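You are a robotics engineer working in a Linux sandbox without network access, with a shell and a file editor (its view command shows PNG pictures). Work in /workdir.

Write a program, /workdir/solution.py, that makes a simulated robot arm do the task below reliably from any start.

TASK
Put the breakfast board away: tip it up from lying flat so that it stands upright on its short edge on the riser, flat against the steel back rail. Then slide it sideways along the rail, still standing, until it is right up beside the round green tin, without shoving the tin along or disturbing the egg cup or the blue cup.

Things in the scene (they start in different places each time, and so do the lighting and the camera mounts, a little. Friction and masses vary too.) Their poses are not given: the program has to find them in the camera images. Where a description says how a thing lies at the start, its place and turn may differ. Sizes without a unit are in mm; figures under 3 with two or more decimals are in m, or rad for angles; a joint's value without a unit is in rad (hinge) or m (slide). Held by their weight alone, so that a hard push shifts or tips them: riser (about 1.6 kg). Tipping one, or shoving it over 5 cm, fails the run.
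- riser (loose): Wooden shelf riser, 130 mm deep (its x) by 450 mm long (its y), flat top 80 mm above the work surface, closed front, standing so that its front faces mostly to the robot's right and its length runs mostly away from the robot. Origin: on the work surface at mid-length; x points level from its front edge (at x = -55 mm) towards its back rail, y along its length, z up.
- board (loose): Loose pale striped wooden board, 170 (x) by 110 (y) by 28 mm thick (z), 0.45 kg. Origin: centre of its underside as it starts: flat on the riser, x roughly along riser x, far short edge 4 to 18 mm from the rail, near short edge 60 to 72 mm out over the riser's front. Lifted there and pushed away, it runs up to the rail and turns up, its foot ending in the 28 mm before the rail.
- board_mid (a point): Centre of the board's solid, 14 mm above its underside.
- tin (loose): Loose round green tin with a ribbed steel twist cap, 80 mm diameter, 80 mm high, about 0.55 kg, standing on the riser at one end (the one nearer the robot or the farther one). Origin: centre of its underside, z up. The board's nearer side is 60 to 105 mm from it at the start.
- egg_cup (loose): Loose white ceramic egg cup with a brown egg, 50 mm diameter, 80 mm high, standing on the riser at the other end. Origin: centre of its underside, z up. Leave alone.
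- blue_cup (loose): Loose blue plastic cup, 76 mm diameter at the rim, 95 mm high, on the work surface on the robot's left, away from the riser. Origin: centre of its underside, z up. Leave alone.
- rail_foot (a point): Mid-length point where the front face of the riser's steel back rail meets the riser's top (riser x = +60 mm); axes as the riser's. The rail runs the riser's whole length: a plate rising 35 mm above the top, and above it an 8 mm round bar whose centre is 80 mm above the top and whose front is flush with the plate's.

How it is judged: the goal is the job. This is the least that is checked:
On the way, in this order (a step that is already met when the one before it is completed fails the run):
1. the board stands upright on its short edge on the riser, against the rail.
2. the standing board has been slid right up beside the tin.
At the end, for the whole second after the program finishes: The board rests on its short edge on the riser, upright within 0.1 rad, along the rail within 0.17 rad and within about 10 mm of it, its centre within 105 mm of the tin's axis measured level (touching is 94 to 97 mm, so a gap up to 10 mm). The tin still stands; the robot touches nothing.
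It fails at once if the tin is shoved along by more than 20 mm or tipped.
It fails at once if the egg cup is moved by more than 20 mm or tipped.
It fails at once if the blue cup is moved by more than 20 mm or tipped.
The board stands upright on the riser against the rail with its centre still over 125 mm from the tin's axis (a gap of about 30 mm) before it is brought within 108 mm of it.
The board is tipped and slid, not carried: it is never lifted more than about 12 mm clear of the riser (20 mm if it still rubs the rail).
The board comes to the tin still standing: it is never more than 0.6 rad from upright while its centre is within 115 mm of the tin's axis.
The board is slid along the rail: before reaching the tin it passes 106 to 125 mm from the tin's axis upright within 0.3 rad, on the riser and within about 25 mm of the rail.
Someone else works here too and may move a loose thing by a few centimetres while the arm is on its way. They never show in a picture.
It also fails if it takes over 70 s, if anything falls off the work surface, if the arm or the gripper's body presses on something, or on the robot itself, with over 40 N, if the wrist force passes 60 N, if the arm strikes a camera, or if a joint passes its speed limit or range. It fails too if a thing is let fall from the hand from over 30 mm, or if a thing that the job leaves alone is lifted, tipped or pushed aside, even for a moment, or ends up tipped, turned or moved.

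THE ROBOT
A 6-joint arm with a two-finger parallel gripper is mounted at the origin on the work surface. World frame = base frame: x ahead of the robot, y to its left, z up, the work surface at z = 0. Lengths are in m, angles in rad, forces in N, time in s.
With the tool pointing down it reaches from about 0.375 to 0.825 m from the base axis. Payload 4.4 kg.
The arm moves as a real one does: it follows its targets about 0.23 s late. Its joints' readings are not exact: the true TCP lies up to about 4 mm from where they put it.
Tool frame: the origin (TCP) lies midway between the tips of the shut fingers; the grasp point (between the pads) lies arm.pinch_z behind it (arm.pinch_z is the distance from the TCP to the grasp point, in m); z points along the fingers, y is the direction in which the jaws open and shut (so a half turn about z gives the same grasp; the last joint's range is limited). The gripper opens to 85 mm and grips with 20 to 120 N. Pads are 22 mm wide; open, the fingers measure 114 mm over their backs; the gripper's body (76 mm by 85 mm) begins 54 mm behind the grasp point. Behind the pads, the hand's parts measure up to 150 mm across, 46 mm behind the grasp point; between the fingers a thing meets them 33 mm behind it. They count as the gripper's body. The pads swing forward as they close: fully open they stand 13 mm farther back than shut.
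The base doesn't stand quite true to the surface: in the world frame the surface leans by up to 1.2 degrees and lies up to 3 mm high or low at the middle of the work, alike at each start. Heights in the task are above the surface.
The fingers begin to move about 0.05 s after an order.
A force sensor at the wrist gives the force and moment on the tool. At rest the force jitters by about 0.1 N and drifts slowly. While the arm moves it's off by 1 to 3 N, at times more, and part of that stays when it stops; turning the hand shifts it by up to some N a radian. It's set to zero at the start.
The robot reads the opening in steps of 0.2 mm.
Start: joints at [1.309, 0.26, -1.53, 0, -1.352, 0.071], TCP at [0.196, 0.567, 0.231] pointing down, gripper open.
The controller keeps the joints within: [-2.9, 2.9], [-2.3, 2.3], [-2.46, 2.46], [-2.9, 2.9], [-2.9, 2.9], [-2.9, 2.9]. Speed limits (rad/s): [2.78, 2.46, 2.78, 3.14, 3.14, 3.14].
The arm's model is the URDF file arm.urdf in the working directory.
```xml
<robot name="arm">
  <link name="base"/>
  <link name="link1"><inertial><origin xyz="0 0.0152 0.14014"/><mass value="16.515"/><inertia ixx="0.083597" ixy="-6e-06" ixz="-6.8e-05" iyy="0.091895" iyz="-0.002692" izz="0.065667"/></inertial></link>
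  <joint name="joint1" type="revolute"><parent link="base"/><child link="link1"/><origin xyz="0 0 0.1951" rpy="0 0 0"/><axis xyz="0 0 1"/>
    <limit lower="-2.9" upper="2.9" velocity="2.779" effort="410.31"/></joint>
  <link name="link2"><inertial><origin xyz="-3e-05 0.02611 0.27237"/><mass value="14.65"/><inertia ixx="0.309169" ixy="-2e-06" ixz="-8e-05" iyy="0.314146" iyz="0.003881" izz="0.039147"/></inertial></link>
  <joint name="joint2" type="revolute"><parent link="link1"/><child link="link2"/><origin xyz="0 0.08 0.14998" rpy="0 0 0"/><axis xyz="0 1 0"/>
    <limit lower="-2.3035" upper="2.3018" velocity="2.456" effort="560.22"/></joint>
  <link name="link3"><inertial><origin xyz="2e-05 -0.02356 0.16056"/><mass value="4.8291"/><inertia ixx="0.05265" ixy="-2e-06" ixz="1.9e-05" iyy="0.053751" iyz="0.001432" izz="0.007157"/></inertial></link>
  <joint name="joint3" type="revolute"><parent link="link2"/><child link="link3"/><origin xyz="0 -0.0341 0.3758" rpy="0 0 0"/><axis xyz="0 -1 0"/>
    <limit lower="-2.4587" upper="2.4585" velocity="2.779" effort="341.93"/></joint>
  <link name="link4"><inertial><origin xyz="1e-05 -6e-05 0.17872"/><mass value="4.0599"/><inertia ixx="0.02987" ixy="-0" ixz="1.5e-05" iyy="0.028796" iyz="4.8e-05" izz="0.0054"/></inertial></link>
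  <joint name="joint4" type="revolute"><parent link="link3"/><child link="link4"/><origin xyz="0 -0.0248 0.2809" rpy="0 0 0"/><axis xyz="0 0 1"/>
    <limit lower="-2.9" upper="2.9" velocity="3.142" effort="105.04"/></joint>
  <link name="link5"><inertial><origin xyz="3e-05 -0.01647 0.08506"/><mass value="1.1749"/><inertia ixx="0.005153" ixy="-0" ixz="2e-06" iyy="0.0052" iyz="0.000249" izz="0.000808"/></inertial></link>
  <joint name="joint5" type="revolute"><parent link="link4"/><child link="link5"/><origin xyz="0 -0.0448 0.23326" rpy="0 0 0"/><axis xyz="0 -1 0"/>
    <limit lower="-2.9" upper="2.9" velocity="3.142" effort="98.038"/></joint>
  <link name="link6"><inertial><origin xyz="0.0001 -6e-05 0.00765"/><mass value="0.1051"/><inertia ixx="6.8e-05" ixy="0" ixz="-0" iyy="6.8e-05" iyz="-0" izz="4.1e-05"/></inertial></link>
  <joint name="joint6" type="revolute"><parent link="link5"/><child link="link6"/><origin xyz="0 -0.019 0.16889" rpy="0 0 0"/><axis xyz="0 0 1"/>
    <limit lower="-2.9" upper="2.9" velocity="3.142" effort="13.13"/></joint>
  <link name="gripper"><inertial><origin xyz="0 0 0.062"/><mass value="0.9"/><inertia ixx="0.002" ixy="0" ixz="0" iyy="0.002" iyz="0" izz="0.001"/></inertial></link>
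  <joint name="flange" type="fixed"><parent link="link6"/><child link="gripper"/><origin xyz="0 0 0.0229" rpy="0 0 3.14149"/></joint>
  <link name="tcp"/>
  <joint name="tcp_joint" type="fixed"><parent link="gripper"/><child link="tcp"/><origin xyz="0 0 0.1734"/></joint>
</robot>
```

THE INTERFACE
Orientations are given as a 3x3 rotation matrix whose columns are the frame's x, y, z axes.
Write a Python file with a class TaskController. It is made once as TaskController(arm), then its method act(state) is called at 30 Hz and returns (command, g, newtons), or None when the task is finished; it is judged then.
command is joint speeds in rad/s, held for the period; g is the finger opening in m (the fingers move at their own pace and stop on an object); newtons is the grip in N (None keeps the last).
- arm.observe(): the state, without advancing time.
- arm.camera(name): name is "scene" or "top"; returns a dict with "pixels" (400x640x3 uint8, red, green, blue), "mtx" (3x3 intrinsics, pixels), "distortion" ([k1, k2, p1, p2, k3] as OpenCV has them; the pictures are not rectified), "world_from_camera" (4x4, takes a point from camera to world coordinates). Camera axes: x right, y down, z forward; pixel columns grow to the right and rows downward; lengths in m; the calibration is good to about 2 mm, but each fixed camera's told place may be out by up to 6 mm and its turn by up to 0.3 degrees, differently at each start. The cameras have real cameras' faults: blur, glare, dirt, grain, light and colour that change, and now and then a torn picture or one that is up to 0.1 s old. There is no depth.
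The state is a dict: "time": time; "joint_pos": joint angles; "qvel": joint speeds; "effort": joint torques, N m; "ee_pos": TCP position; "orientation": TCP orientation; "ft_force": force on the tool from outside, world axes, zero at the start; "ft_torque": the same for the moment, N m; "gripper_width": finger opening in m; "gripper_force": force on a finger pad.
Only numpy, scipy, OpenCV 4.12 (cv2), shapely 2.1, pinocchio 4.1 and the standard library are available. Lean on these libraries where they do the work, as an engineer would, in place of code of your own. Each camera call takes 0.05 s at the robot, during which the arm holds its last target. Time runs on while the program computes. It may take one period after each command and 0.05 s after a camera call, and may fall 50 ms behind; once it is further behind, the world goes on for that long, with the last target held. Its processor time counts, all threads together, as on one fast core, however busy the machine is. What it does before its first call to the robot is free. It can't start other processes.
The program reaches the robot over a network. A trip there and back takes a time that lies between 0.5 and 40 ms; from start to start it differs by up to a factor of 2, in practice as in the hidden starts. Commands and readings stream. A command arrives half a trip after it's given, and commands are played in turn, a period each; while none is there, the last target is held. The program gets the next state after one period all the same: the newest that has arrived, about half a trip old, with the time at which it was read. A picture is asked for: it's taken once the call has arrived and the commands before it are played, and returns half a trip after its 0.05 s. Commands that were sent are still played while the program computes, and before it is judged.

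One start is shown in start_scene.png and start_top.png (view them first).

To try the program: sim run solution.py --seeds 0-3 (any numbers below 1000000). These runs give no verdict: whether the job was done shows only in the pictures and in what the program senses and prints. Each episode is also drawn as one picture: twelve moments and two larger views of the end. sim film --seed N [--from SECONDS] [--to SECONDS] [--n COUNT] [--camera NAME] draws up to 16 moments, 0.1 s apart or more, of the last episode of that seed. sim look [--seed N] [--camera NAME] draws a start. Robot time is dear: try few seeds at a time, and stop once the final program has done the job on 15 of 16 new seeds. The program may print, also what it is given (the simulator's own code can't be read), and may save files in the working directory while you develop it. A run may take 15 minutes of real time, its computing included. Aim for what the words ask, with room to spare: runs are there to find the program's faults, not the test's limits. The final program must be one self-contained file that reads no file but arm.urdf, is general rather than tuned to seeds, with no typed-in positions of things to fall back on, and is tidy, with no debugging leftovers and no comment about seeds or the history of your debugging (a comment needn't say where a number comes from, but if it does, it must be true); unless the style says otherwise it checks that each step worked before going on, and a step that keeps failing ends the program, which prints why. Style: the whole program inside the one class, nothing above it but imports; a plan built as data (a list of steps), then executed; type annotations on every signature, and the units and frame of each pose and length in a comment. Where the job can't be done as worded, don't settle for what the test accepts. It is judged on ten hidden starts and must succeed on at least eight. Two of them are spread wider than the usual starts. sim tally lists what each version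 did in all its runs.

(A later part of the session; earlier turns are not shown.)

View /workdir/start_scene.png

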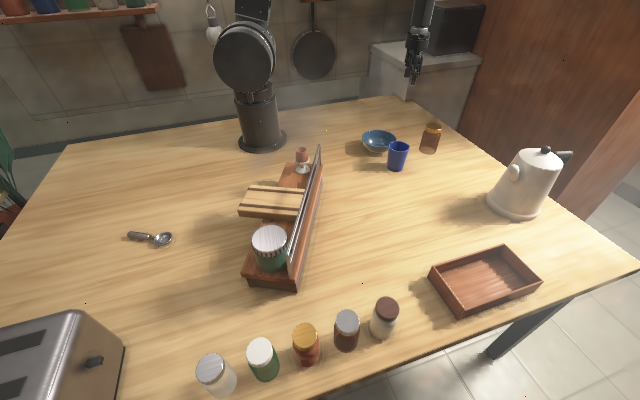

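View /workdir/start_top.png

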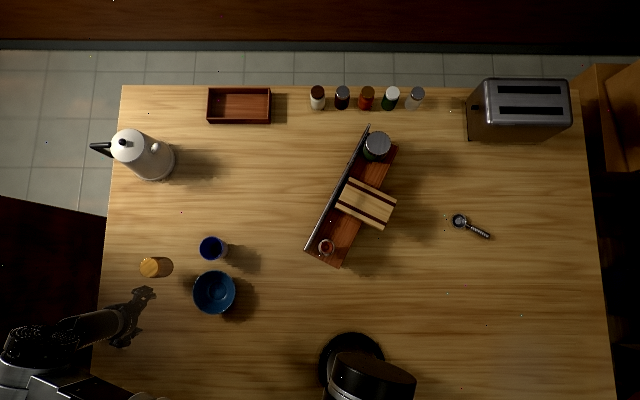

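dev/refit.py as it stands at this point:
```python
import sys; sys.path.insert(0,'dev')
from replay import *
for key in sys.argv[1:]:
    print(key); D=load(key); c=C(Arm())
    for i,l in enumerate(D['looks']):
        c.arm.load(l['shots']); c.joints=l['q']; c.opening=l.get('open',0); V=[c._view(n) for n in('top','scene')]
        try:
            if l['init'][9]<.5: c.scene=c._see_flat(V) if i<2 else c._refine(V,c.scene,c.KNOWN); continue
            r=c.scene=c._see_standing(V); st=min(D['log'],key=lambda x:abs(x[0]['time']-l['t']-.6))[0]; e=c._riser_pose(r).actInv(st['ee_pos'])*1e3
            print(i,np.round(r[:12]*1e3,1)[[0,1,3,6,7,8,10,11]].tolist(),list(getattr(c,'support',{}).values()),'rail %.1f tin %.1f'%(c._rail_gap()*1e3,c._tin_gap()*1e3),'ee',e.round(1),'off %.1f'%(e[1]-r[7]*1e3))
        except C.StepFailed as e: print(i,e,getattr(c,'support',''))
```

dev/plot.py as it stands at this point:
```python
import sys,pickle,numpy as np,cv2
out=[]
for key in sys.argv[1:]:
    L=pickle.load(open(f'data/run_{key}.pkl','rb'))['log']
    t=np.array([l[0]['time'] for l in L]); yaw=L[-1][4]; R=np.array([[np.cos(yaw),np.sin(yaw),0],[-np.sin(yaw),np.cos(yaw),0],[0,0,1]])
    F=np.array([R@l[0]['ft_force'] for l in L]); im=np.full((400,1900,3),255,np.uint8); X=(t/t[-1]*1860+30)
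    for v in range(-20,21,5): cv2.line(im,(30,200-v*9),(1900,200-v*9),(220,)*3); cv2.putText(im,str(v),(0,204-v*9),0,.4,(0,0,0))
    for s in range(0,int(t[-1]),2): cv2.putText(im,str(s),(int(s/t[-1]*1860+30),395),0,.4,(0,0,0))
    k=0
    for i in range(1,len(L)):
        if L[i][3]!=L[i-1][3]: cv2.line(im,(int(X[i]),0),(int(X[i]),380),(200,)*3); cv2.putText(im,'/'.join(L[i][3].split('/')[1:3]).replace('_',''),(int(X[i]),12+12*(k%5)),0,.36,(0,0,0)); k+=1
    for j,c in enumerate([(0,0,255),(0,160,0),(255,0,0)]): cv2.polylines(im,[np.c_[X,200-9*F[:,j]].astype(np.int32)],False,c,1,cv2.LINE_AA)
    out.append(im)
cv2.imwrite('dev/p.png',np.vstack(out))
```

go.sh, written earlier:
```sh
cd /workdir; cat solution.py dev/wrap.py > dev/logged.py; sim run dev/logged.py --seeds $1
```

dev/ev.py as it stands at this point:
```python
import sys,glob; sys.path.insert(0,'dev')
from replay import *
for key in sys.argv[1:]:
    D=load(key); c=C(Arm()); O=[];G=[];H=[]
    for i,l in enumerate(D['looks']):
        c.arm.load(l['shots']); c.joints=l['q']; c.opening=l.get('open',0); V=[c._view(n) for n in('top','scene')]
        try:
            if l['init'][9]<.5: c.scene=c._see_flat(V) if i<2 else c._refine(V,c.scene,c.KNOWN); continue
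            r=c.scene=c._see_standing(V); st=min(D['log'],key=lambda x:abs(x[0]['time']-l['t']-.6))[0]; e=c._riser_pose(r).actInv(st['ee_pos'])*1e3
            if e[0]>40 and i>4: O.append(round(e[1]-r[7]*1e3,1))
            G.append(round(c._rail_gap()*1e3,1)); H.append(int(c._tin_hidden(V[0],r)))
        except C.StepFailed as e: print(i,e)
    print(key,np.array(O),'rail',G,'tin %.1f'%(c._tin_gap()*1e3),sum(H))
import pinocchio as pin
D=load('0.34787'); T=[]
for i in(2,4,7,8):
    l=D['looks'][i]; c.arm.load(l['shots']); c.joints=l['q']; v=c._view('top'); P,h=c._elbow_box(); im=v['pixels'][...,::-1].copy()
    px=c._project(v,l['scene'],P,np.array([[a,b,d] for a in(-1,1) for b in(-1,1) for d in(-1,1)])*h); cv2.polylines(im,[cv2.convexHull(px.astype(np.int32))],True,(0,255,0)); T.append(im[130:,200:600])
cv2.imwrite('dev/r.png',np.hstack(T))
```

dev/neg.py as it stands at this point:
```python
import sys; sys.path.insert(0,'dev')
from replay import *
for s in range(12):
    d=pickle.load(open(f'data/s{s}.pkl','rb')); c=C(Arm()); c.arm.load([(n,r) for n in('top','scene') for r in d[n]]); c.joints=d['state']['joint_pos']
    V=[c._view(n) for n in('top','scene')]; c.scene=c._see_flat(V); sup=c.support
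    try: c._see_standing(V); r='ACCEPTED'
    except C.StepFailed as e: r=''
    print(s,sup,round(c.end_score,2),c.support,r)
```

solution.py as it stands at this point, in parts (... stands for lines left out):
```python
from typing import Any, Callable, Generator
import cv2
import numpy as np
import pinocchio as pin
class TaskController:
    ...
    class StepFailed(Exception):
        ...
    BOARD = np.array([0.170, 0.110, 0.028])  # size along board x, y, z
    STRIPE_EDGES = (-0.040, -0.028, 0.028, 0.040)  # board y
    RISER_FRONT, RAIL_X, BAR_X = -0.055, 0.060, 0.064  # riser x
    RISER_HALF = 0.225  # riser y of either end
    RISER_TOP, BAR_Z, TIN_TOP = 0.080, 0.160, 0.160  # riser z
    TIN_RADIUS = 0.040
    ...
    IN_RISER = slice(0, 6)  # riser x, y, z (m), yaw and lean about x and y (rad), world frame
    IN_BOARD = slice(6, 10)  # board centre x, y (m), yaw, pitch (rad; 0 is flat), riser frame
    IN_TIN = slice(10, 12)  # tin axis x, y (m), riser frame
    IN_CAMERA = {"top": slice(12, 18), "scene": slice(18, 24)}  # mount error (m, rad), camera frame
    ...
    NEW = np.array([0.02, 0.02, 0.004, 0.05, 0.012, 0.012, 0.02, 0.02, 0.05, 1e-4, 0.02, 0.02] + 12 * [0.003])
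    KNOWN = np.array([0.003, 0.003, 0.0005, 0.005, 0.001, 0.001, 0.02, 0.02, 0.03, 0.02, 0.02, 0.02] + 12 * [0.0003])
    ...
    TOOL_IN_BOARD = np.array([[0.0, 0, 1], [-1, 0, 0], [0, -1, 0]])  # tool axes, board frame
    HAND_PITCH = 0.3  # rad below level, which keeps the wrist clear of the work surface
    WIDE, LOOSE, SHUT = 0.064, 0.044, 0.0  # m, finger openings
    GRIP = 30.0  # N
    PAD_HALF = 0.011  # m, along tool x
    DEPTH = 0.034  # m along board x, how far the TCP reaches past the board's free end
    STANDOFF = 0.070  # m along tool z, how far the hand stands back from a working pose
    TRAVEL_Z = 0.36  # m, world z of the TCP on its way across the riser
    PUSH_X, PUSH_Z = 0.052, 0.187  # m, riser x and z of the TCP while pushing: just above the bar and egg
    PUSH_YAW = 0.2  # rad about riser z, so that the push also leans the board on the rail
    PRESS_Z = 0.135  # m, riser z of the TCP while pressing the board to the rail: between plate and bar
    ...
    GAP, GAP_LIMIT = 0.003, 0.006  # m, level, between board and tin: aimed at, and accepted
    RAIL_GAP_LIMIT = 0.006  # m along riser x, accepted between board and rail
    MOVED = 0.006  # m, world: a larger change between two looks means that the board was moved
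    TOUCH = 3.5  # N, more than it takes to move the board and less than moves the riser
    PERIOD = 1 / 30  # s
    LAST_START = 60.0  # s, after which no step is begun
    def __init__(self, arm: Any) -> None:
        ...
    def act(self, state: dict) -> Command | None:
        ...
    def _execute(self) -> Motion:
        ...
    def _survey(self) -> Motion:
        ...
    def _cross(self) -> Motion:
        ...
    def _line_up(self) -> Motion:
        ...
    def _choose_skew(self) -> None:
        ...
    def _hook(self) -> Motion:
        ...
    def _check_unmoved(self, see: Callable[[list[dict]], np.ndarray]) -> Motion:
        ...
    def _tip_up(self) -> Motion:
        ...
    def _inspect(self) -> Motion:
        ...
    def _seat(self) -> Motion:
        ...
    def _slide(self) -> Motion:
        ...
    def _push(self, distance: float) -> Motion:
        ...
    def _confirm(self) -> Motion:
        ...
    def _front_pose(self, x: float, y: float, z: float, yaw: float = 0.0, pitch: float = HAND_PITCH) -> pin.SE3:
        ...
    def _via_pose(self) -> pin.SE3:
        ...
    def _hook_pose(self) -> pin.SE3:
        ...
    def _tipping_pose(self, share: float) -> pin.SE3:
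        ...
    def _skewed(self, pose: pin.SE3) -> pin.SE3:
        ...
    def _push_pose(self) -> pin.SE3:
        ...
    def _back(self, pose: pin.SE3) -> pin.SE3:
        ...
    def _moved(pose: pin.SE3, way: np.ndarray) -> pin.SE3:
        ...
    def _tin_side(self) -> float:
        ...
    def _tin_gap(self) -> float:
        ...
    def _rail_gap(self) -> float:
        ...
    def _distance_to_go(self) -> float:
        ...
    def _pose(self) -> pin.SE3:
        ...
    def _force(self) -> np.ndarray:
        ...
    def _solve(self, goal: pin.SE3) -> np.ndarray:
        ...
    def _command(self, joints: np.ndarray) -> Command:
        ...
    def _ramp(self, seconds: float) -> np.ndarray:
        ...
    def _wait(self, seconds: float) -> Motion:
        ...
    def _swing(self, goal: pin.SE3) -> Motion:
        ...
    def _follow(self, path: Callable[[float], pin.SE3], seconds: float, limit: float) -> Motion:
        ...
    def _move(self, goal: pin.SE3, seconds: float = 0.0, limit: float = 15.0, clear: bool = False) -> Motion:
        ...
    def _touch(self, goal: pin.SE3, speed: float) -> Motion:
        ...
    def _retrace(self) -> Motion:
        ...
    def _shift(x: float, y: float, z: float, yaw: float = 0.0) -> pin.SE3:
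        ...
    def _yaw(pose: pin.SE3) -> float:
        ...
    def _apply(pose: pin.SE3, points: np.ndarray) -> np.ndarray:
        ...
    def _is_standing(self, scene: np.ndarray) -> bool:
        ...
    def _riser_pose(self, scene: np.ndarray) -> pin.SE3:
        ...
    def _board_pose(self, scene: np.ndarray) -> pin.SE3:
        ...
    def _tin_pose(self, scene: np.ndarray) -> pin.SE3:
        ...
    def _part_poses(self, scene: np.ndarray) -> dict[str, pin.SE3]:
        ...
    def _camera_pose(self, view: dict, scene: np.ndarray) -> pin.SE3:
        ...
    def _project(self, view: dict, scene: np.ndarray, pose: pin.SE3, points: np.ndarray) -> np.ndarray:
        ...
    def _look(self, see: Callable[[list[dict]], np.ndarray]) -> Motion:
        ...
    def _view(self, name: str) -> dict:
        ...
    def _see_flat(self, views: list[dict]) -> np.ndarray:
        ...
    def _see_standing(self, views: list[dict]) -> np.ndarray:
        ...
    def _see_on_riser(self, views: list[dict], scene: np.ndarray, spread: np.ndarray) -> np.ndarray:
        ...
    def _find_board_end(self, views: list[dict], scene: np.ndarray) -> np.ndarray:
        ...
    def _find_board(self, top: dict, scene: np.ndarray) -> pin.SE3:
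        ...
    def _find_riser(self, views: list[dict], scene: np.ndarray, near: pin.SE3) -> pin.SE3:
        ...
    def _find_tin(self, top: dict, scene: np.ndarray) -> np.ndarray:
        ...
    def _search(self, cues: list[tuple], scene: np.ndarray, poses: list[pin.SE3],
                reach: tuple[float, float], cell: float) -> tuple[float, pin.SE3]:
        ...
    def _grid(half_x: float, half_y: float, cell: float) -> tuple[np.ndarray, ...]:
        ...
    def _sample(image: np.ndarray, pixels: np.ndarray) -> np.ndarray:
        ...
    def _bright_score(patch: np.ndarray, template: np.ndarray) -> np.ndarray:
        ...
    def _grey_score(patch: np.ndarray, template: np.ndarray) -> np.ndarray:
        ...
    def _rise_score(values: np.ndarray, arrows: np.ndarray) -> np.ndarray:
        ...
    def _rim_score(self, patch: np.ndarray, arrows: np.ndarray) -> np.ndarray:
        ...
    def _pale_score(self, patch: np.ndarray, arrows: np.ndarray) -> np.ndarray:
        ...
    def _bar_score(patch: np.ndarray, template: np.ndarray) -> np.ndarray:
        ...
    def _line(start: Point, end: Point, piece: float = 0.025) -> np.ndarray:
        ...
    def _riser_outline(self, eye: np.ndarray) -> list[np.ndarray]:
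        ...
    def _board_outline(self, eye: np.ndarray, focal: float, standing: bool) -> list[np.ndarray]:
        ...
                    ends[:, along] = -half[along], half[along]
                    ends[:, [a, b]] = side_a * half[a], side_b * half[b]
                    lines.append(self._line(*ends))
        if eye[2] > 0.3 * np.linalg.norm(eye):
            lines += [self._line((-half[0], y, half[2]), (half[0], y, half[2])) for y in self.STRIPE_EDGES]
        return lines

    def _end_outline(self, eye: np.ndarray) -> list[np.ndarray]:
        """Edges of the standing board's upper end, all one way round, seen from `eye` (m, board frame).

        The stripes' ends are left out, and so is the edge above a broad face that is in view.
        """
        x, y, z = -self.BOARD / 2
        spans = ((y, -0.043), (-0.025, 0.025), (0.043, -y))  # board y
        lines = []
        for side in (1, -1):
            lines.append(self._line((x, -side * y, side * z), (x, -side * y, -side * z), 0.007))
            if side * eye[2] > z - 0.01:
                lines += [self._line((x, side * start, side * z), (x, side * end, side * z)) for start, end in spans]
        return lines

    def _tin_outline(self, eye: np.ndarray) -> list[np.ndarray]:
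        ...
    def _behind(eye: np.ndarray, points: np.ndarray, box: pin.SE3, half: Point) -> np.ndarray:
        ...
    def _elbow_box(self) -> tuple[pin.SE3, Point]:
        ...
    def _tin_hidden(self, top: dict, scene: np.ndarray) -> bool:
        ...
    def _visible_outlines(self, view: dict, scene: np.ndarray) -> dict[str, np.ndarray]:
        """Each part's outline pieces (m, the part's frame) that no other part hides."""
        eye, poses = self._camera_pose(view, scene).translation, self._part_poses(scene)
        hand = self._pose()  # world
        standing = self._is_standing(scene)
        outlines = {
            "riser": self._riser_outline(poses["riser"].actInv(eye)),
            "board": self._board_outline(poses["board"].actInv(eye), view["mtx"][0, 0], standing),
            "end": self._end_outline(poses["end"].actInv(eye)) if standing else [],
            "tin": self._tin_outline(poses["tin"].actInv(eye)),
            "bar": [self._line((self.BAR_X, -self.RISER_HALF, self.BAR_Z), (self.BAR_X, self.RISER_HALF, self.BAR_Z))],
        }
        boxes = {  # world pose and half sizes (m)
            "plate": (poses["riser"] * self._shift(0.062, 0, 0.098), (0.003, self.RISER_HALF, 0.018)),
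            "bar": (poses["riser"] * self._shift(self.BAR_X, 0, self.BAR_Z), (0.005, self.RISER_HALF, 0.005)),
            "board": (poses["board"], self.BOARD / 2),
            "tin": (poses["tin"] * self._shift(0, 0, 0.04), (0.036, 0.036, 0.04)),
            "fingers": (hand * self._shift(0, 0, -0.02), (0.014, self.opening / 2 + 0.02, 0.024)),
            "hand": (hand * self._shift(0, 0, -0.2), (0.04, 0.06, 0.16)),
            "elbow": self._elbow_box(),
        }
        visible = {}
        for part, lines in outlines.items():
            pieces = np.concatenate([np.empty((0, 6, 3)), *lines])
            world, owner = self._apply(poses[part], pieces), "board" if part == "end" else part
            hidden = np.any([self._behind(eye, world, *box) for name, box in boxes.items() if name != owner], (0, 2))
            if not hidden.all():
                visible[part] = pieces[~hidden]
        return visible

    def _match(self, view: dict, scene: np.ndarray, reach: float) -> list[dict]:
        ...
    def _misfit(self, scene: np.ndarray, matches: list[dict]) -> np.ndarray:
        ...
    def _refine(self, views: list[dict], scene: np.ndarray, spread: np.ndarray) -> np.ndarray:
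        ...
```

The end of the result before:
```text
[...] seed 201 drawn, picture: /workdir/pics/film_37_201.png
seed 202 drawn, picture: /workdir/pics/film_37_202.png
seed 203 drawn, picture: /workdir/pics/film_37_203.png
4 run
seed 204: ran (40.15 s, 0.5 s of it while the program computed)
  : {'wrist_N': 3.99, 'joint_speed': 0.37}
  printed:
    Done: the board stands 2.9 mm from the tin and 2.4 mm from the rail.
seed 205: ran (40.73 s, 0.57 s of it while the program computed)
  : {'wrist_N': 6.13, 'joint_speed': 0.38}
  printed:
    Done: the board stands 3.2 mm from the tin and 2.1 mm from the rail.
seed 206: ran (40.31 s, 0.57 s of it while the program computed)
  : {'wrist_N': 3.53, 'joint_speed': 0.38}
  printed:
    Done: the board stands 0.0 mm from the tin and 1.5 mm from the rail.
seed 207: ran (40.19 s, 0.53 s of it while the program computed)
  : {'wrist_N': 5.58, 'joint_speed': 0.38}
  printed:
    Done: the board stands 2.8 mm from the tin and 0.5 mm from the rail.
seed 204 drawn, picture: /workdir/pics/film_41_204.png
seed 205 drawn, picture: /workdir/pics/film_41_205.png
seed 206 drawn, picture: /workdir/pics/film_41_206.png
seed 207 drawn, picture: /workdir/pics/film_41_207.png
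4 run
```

```bash
cd /workdir; for s in 203 206; do bash dev/go.sh $s | sed 's/peaks (.*limit)//' | tee dev/o$s.txt; done; A=$(awk '/ log /{print $2}' dev/o203.txt); B=$(awk '/ log /{print $2}' dev/o206.txt); python3 dev/refit.py $A $B | cut -c1-150; python3 dev/replay.py $A:7,8,9,10 $B:6,7,8,9; python3 dev/plot.py $A $B
```

View /workdir/dev/r.png

```text
seed 203: ran (50.4 s, 0.42 s of it while the program computed)
  : {'wrist_N': 4.02, 'joint_speed': 0.37}
  printed:
    t0.4 [571, 88, -2, 1204, 6, -3, -37, 10, -3, 0, 14, 183] skew 0.0
    t7.1 [571, 88, -2, 1204, 7, -2, -38, 11, -3, 0, 13, 184] skew 0.0
    t9.4 [572, 88, -2, 1204, 7, -2, -38, 11, -2, -2, 13, 184] skew 0.0
    t23.5 [571, 88, -2, 1204, 7, -2, 45, 12, -8, 1553, 13, 183] skew 0.0
    t26.7 [571, 88, -2, 1204, 7, -2, 46, 12, -12, 1559, 13, 183] skew 0.0
    t29.4 [571, 88, -2, 1204, 7, -2, 46, 49, 25, 1570, 13, 184] skew 0.0
    t31.5 [571, 88, -2, 1205, 7, -2, 46, 70, 25, 1566, 13, 184] skew 0.0
    t33.4 [571, 88, -2, 1206, 7, -2, 46, 94, 21, 1571, 13, 184] skew 0.0
    t36.1 [571, 88, -2, 1206, 7, -2, 45, 86, -4, 1573, 13, 184] skew 0.0
    Could not confirm the gap: the board is 7 mm from the tin.
    t39.6 [571, 88, -2, 1206, 7, -2, 46, 95, 34, 1570, 13, 184] skew 0.0
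    t42.3 [571, 88, -2, 1205, 7, -2, 45, 86, -5, 1561, 13, 184] skew 0.0
    Could not confirm the gap: the board is 7 mm from the tin.
    t45.8 [571, 88, -2, 1206, 7, -2, 46, 95, 35, 1566, 13, 184] skew 0.0
    t48.5 [571, 88, -2, 1205, 7, -2, 45, 86, -2, 1561, 13, 184] skew 0.0
    Could not confirm the gap: the board is 7 mm from the tin.
    Giving up: no tries are left to confirm the gap.
    log 0.34997
seed 203 drawn, picture: /workdir/pics/film_42_203.png
1 run
seed 206: ran (40.28 s, 0.57 s of it while the program computed)
  : {'wrist_N': 3.56, 'joint_speed': 0.37}
  printed:
    t0.4 [602, 71, -3, 1246, 11, -6, -34, -13, 51, 0, 14, 181] skew 0.0
    t7.2 [602, 71, -3, 1245, 11, -6, -34, -13, 53, 0, 14, 180] skew 0.0
    t9.6 [602, 71, -3, 1244, 11, -6, -34, -13, 52, 0, 14, 181] skew 0.0
    t23.6 [602, 71, -3, 1244, 11, -6, 45, -8, -1, 1561, 14, 180] skew 0.0
    t26.8 [602, 71, -3, 1245, 11, -6, 45, -7, -4, 1564, 15, 180] skew 0.0
    t29.7 [602, 71, -3, 1246, 11, -6, 45, 38, -4, 1562, 13, 181] skew 0.0
    t31.9 [602, 71, -3, 1246, 11, -6, 45, 63, -3, 1564, 13, 182] skew 0.0
    t34.0 [602, 71, -3, 1246, 11, -6, 45, 83, -2, 1565, 13, 182] skew 0.0
    t35.6 [602, 71, -3, 1246, 11, -6, 45, 88, -2, 1565, 13, 182] skew 0.0
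    t38.4 [602, 71, -3, 1246, 11, -6, 45, 88, -2, 1563, 14, 180] skew 0.0
    Done: the board stands 0.8 mm from the tin and 1.3 mm from the rail.
    log 0.32485
seed 206 drawn, picture: /workdir/pics/film_43_206.png
1 run
0.34997
3 [571.1, 87.8, 1204.4, 45.5, 11.9, -8.2, 13.1, 183.3] [] rail 2.5 tin 78.0 ee [-13.4 -70.3 207.7] off -82.2
4 [571.0, 87.9, 1203.8, 45.7, 11.6, -12.5, 12.8, 183.4] [] rail 2.0 tin 78.3 ee [ 52.4 -67.4 187.4] off -79.1
5 [571.2, 87.8, 1204.5, 46.1, 49.3, 24.7, 12.8, 183.8] [] rail 1.4 tin 41.8 ee [ 52.5 -28.3 187.1] off -77.5
6 [571.0, 87.7, 1205.1, 46.3, 69.6, 24.7, 12.8, 183.8] [] rail 1.4 tin 22.2 ee [ 52.8  -7.9 187.1] off -77.5
7 [571.1, 87.6, 1205.6, 46.0, 93.5, 21.1, 13.0, 184.0] [] rail 1.2 tin 0.3 ee [ 53.    7.9 187.1] off -85.7
8 [571.1, 87.6, 1205.5, 44.8, 86.4, -4.1, 13.0, 183.9] [] rail 1.3 tin 6.5 ee [-12.7   9.2 208. ] off -77.2
9 [571.0, 87.6, 1206.0, 45.6, 95.0, 34.0, 12.5, 184.2] [] rail 2.3 tin -0.6 ee [ 52.5   7.1 187.4] off -87.9
10 [571.0, 87.7, 1205.3, 45.3, 85.8, -5.1, 12.8, 183.7] [] rail 1.8 tin 7.0 ee [-13.6   8.2 208.3] off -77.7
11 [571.0, 87.6, 1206.4, 45.7, 95.0, 34.6, 12.5, 184.1] [] rail 2.6 tin -0.7 ee [ 52.6   6.7 187.4] off -88.2
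12 [571.0, 87.7, 1205.4, 45.1, 86.0, -1.9, 12.8, 183.6] [] rail 1.8 tin 6.8 ee [-13.6   7.8 208.2] off -78.2
0.32485
3 [602.0, 70.9, 1244.1, 45.4, -7.5, -1.0, 14.3, 179.8] [] rail 1.5 tin 93.5 ee [-13.6 -93.6 207.9] off -86.1
4 [602.0, 71.0, 1244.5, 45.0, -7.5, -3.9, 14.6, 179.7] [] rail 1.8 tin 93.3 ee [ 52.7 -86.6 187.6] off -79.1
5 [602.2, 70.9, 1246.0, 45.1, 38.3, -4.3, 13.0, 181.4] [] rail 1.9 tin 50.1 ee [ 52.6 -40.3 187.5] off -78.5
6 [602.1, 71.1, 1245.8, 45.1, 62.9, -2.6, 12.5, 182.2] [] rail 1.6 tin 27.1 ee [ 52.6 -15.9 187.2] off -78.8
7 [601.8, 71.0, 1246.2, 45.3, 82.9, -1.6, 12.8, 181.6] [] rail 1.3 tin 7.7 ee [ 53.1   4.1 187.3] off -78.8
8 [601.9, 71.2, 1246.4, 45.2, 88.4, -2.4, 12.6, 181.7] [] rail 1.4 tin 2.9 ee [ 52.8   9.4 187.3] off -79.1
9 [602.0, 71.0, 1246.5, 45.4, 88.4, -2.1, 14.2, 180.1] [] rail 1.3 tin 0.8 ee [-12.6  11.  207.9] off -77.4
```

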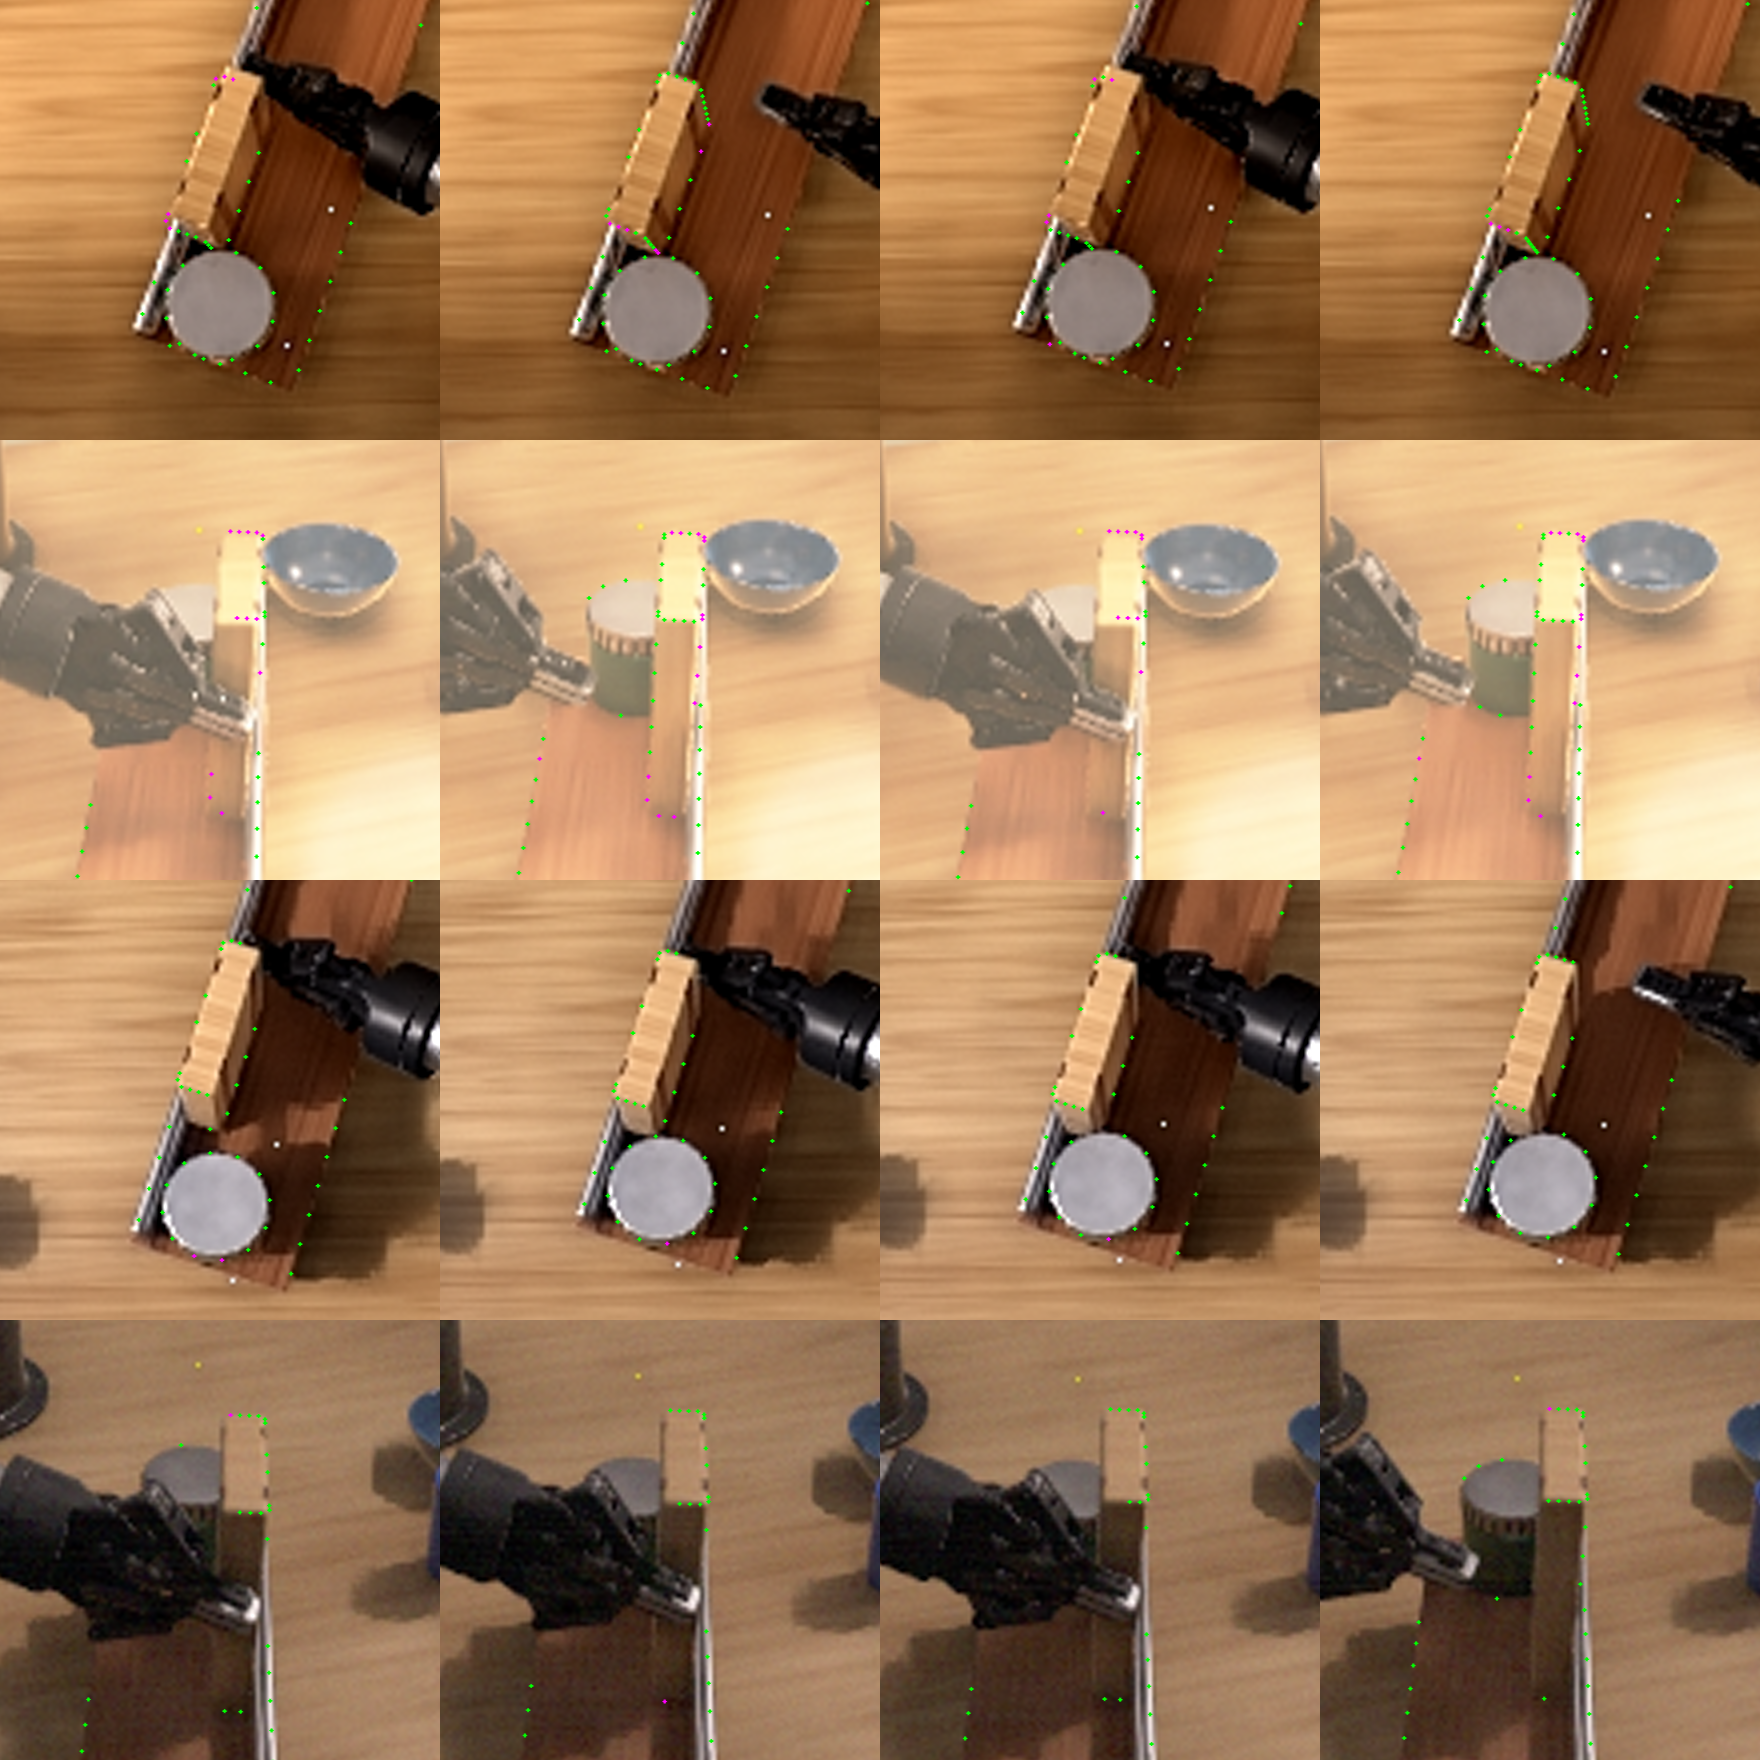

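```bash
cd /workdir; python3 - <<'E'
s=open('solution.py').read()
def rep(a,b):
    global s
    assert a in s,a
    s=s.replace(a,b)
rep("def _end_outline(self, eye: np.ndarray)","def _end_outline(self, eye: np.ndarray, focal: float)")
rep('''        The stripes' ends are left out, and so is the edge above a broad face that is in view.
''','''        Left out are the stripes' ends, the edge above a broad face that is in view, and the edge above
        a narrow face that shows as a mere sliver, since the sliver's lower edge could be taken for it.
''')
rep('''            lines.append(self._line((x, -side * y, side * z), (x, -side * y, -side * z), 0.007))
''','''            narrow_face = (side * eye[1] + y) * self.BOARD[0] * focal / (eye @ eye)  # seen height, pixels
            if not 0.5 < narrow_face < 9:
                lines.append(self._line((x, -side * y, side * z), (x, -side * y, -side * z), 0.007))
''')
rep('''self._end_outline(poses["end"].actInv(eye)) if''','''self._end_outline(poses["end"].actInv(eye), view["mtx"][0, 0]) if''')
rep('''            world, owner = self._apply(poses[part], pieces), "board" if part == "end" else part
            hidden = np.any([self._behind(eye, world, *box) for name, box in boxes.items() if name != owner], (0, 2))
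''','''            world = self._apply(poses[part], pieces)
            blockers = ["elbow"] if part == "end" else boxes.keys() - {part}  # the end stands above the others
            hidden = np.any([self._behind(eye, world, *boxes[name]) for name in blockers], (0, 2))
''')
open('solution.py','w').write(s)
E
sed -i '/^import pinocchio as pin/,$d' dev/ev.py; sed -i 's/if e\[0\]>40 and i>4: O.append(round(e\[1\]-r\[7\]\*1e3,1))/if e[0]>40 and i>4: O.append(round(e[1]-r[7]*1e3,1)); Y=r[7]/; s/,sum(H))/,sum(H),"last-prev %.1f"%((r[7]-Y)*1e3))/' dev/ev.py
python3 dev/ev.py 0.34997 0.32485 0.32832 0.31069 0.32208 0.33511 0.31173 0.32070 0.34785 0.30758 0.34267 0.32103 0.34743 0.34787 0.31505 0.34963; sed -i 's/; sup=c.support//; s/print(s,sup.*/print(s,r or "rejected",end="; ")/' dev/neg.py; python3 dev/neg.py
```

```text
0.34997 [-77.4 -77.3 -77.7 -78.5 -78.8] rail [2.7, 2.6, 3.4, 1.7, 0.8, 1.3, 0.9, 1.5, 1.1, 1.1] tin 7.3 0 last-prev 0.1
0.32485 [-78.6 -79.3 -79.2 -79.3] rail [1.5, 1.8, 2.3, 1.9, 1.2, 1.4, 1.2] tin 0.0 0 last-prev 0.2
0.32832 [64.5 64.3 64.2 64.2 64.7] rail [1.5, 1.7, 1.1, 0.6, 1.2, 1.1, 1.2, 1.1] tin 3.6 0 last-prev 0.2
0.31069 [-79.5 -80.5 -79.8 -80.6] rail [3.6, 2.6, 2.1, 2.0, 2.6, 2.0, 2.3] tin 2.3 0 last-prev -1.0
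0.32208 [68.8 68.7 68.7 68.5 68.7 68.7] rail [2.4, 2.4, 2.2, 2.0, 1.2, 1.2, 1.0, 0.7, 1.1] tin 2.7 0 last-prev -0.2
0.33511 [67.7 67.6 67.9 68. ] rail [2.8, 2.7, 2.0, 1.9, 0.8, 0.8, 2.0] tin 2.2 0 last-prev -0.1
0.31173 [-80.1 -80.2 -80.  -80.3] rail [1.6, 1.3, 1.6, 1.0, 1.7, 1.9, 1.8, 1.1, 0.9] tin 3.7 0 last-prev 0.0
0.32070 [64.  63.6 64.7 65.2] rail [0.1, 0.6, 0.4, 0.1, 0.4, 0.2, 0.1] tin 2.7 0 last-prev -0.0
0.34785 [63.2 63.9 63.4 64.  64. ] rail [1.5, 1.5, 1.9, 1.1, 0.8, 0.1, 0.6, 0.8] tin 3.1 0 last-prev 0.0
0.30758 [-78.9 -78.7 -79.4] rail [2.7, 2.9, 2.1, 1.9, 2.1, 2.6] tin 2.0 0 last-prev 0.0
0.34267 [69.2 69.3 68.6 70.3] rail [3.3, 3.2, 2.7, 2.0, 2.5, 2.4, 2.7] tin 1.5 0 last-prev -0.1
0.32103 [66.1 66.3 66.6 66.8 67.1] rail [0.5, 0.9, 2.4, 1.1, 0.8, 0.8, 0.6, 0.8] tin 2.8 0 last-prev 0.2
0.34743 [-77.6 -76.8 -77.2 -77.6] rail [0.8, 0.4, 1.0, 1.0, 1.1, 1.0, 1.7] tin 2.8 0 last-prev 0.0
0.34787 [-76.4 -76.7 -76.6 -79.6 -76.2 -76.5] rail [3.2, 3.5, 2.9, 2.4, 2.7, 2.5, 2.7, 2.5, 2.7, 2.5] tin 3.7 0 last-prev 0.5
0.31505 [-76.7 -76.9 -76.3 -76.5] rail [3.3, 3.1, 2.7, 2.7, 1.8, 2.1, 2.2] tin 0.9 0 last-prev 1.9
0.34963 [-80.2 -79.9 -79.1 -79.6] rail [1.4, 2.0, 1.1, 1.1, 1.1, 1.2, 1.0] tin 1.8 0 last-prev 0.2
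0 rejected; 1 rejected; 2 rejected; 3 rejected; 4 rejected; 5 rejected; 6 rejected; 7 rejected; 8 rejected; 9 rejected; 10 rejected; 11 rejected;
```

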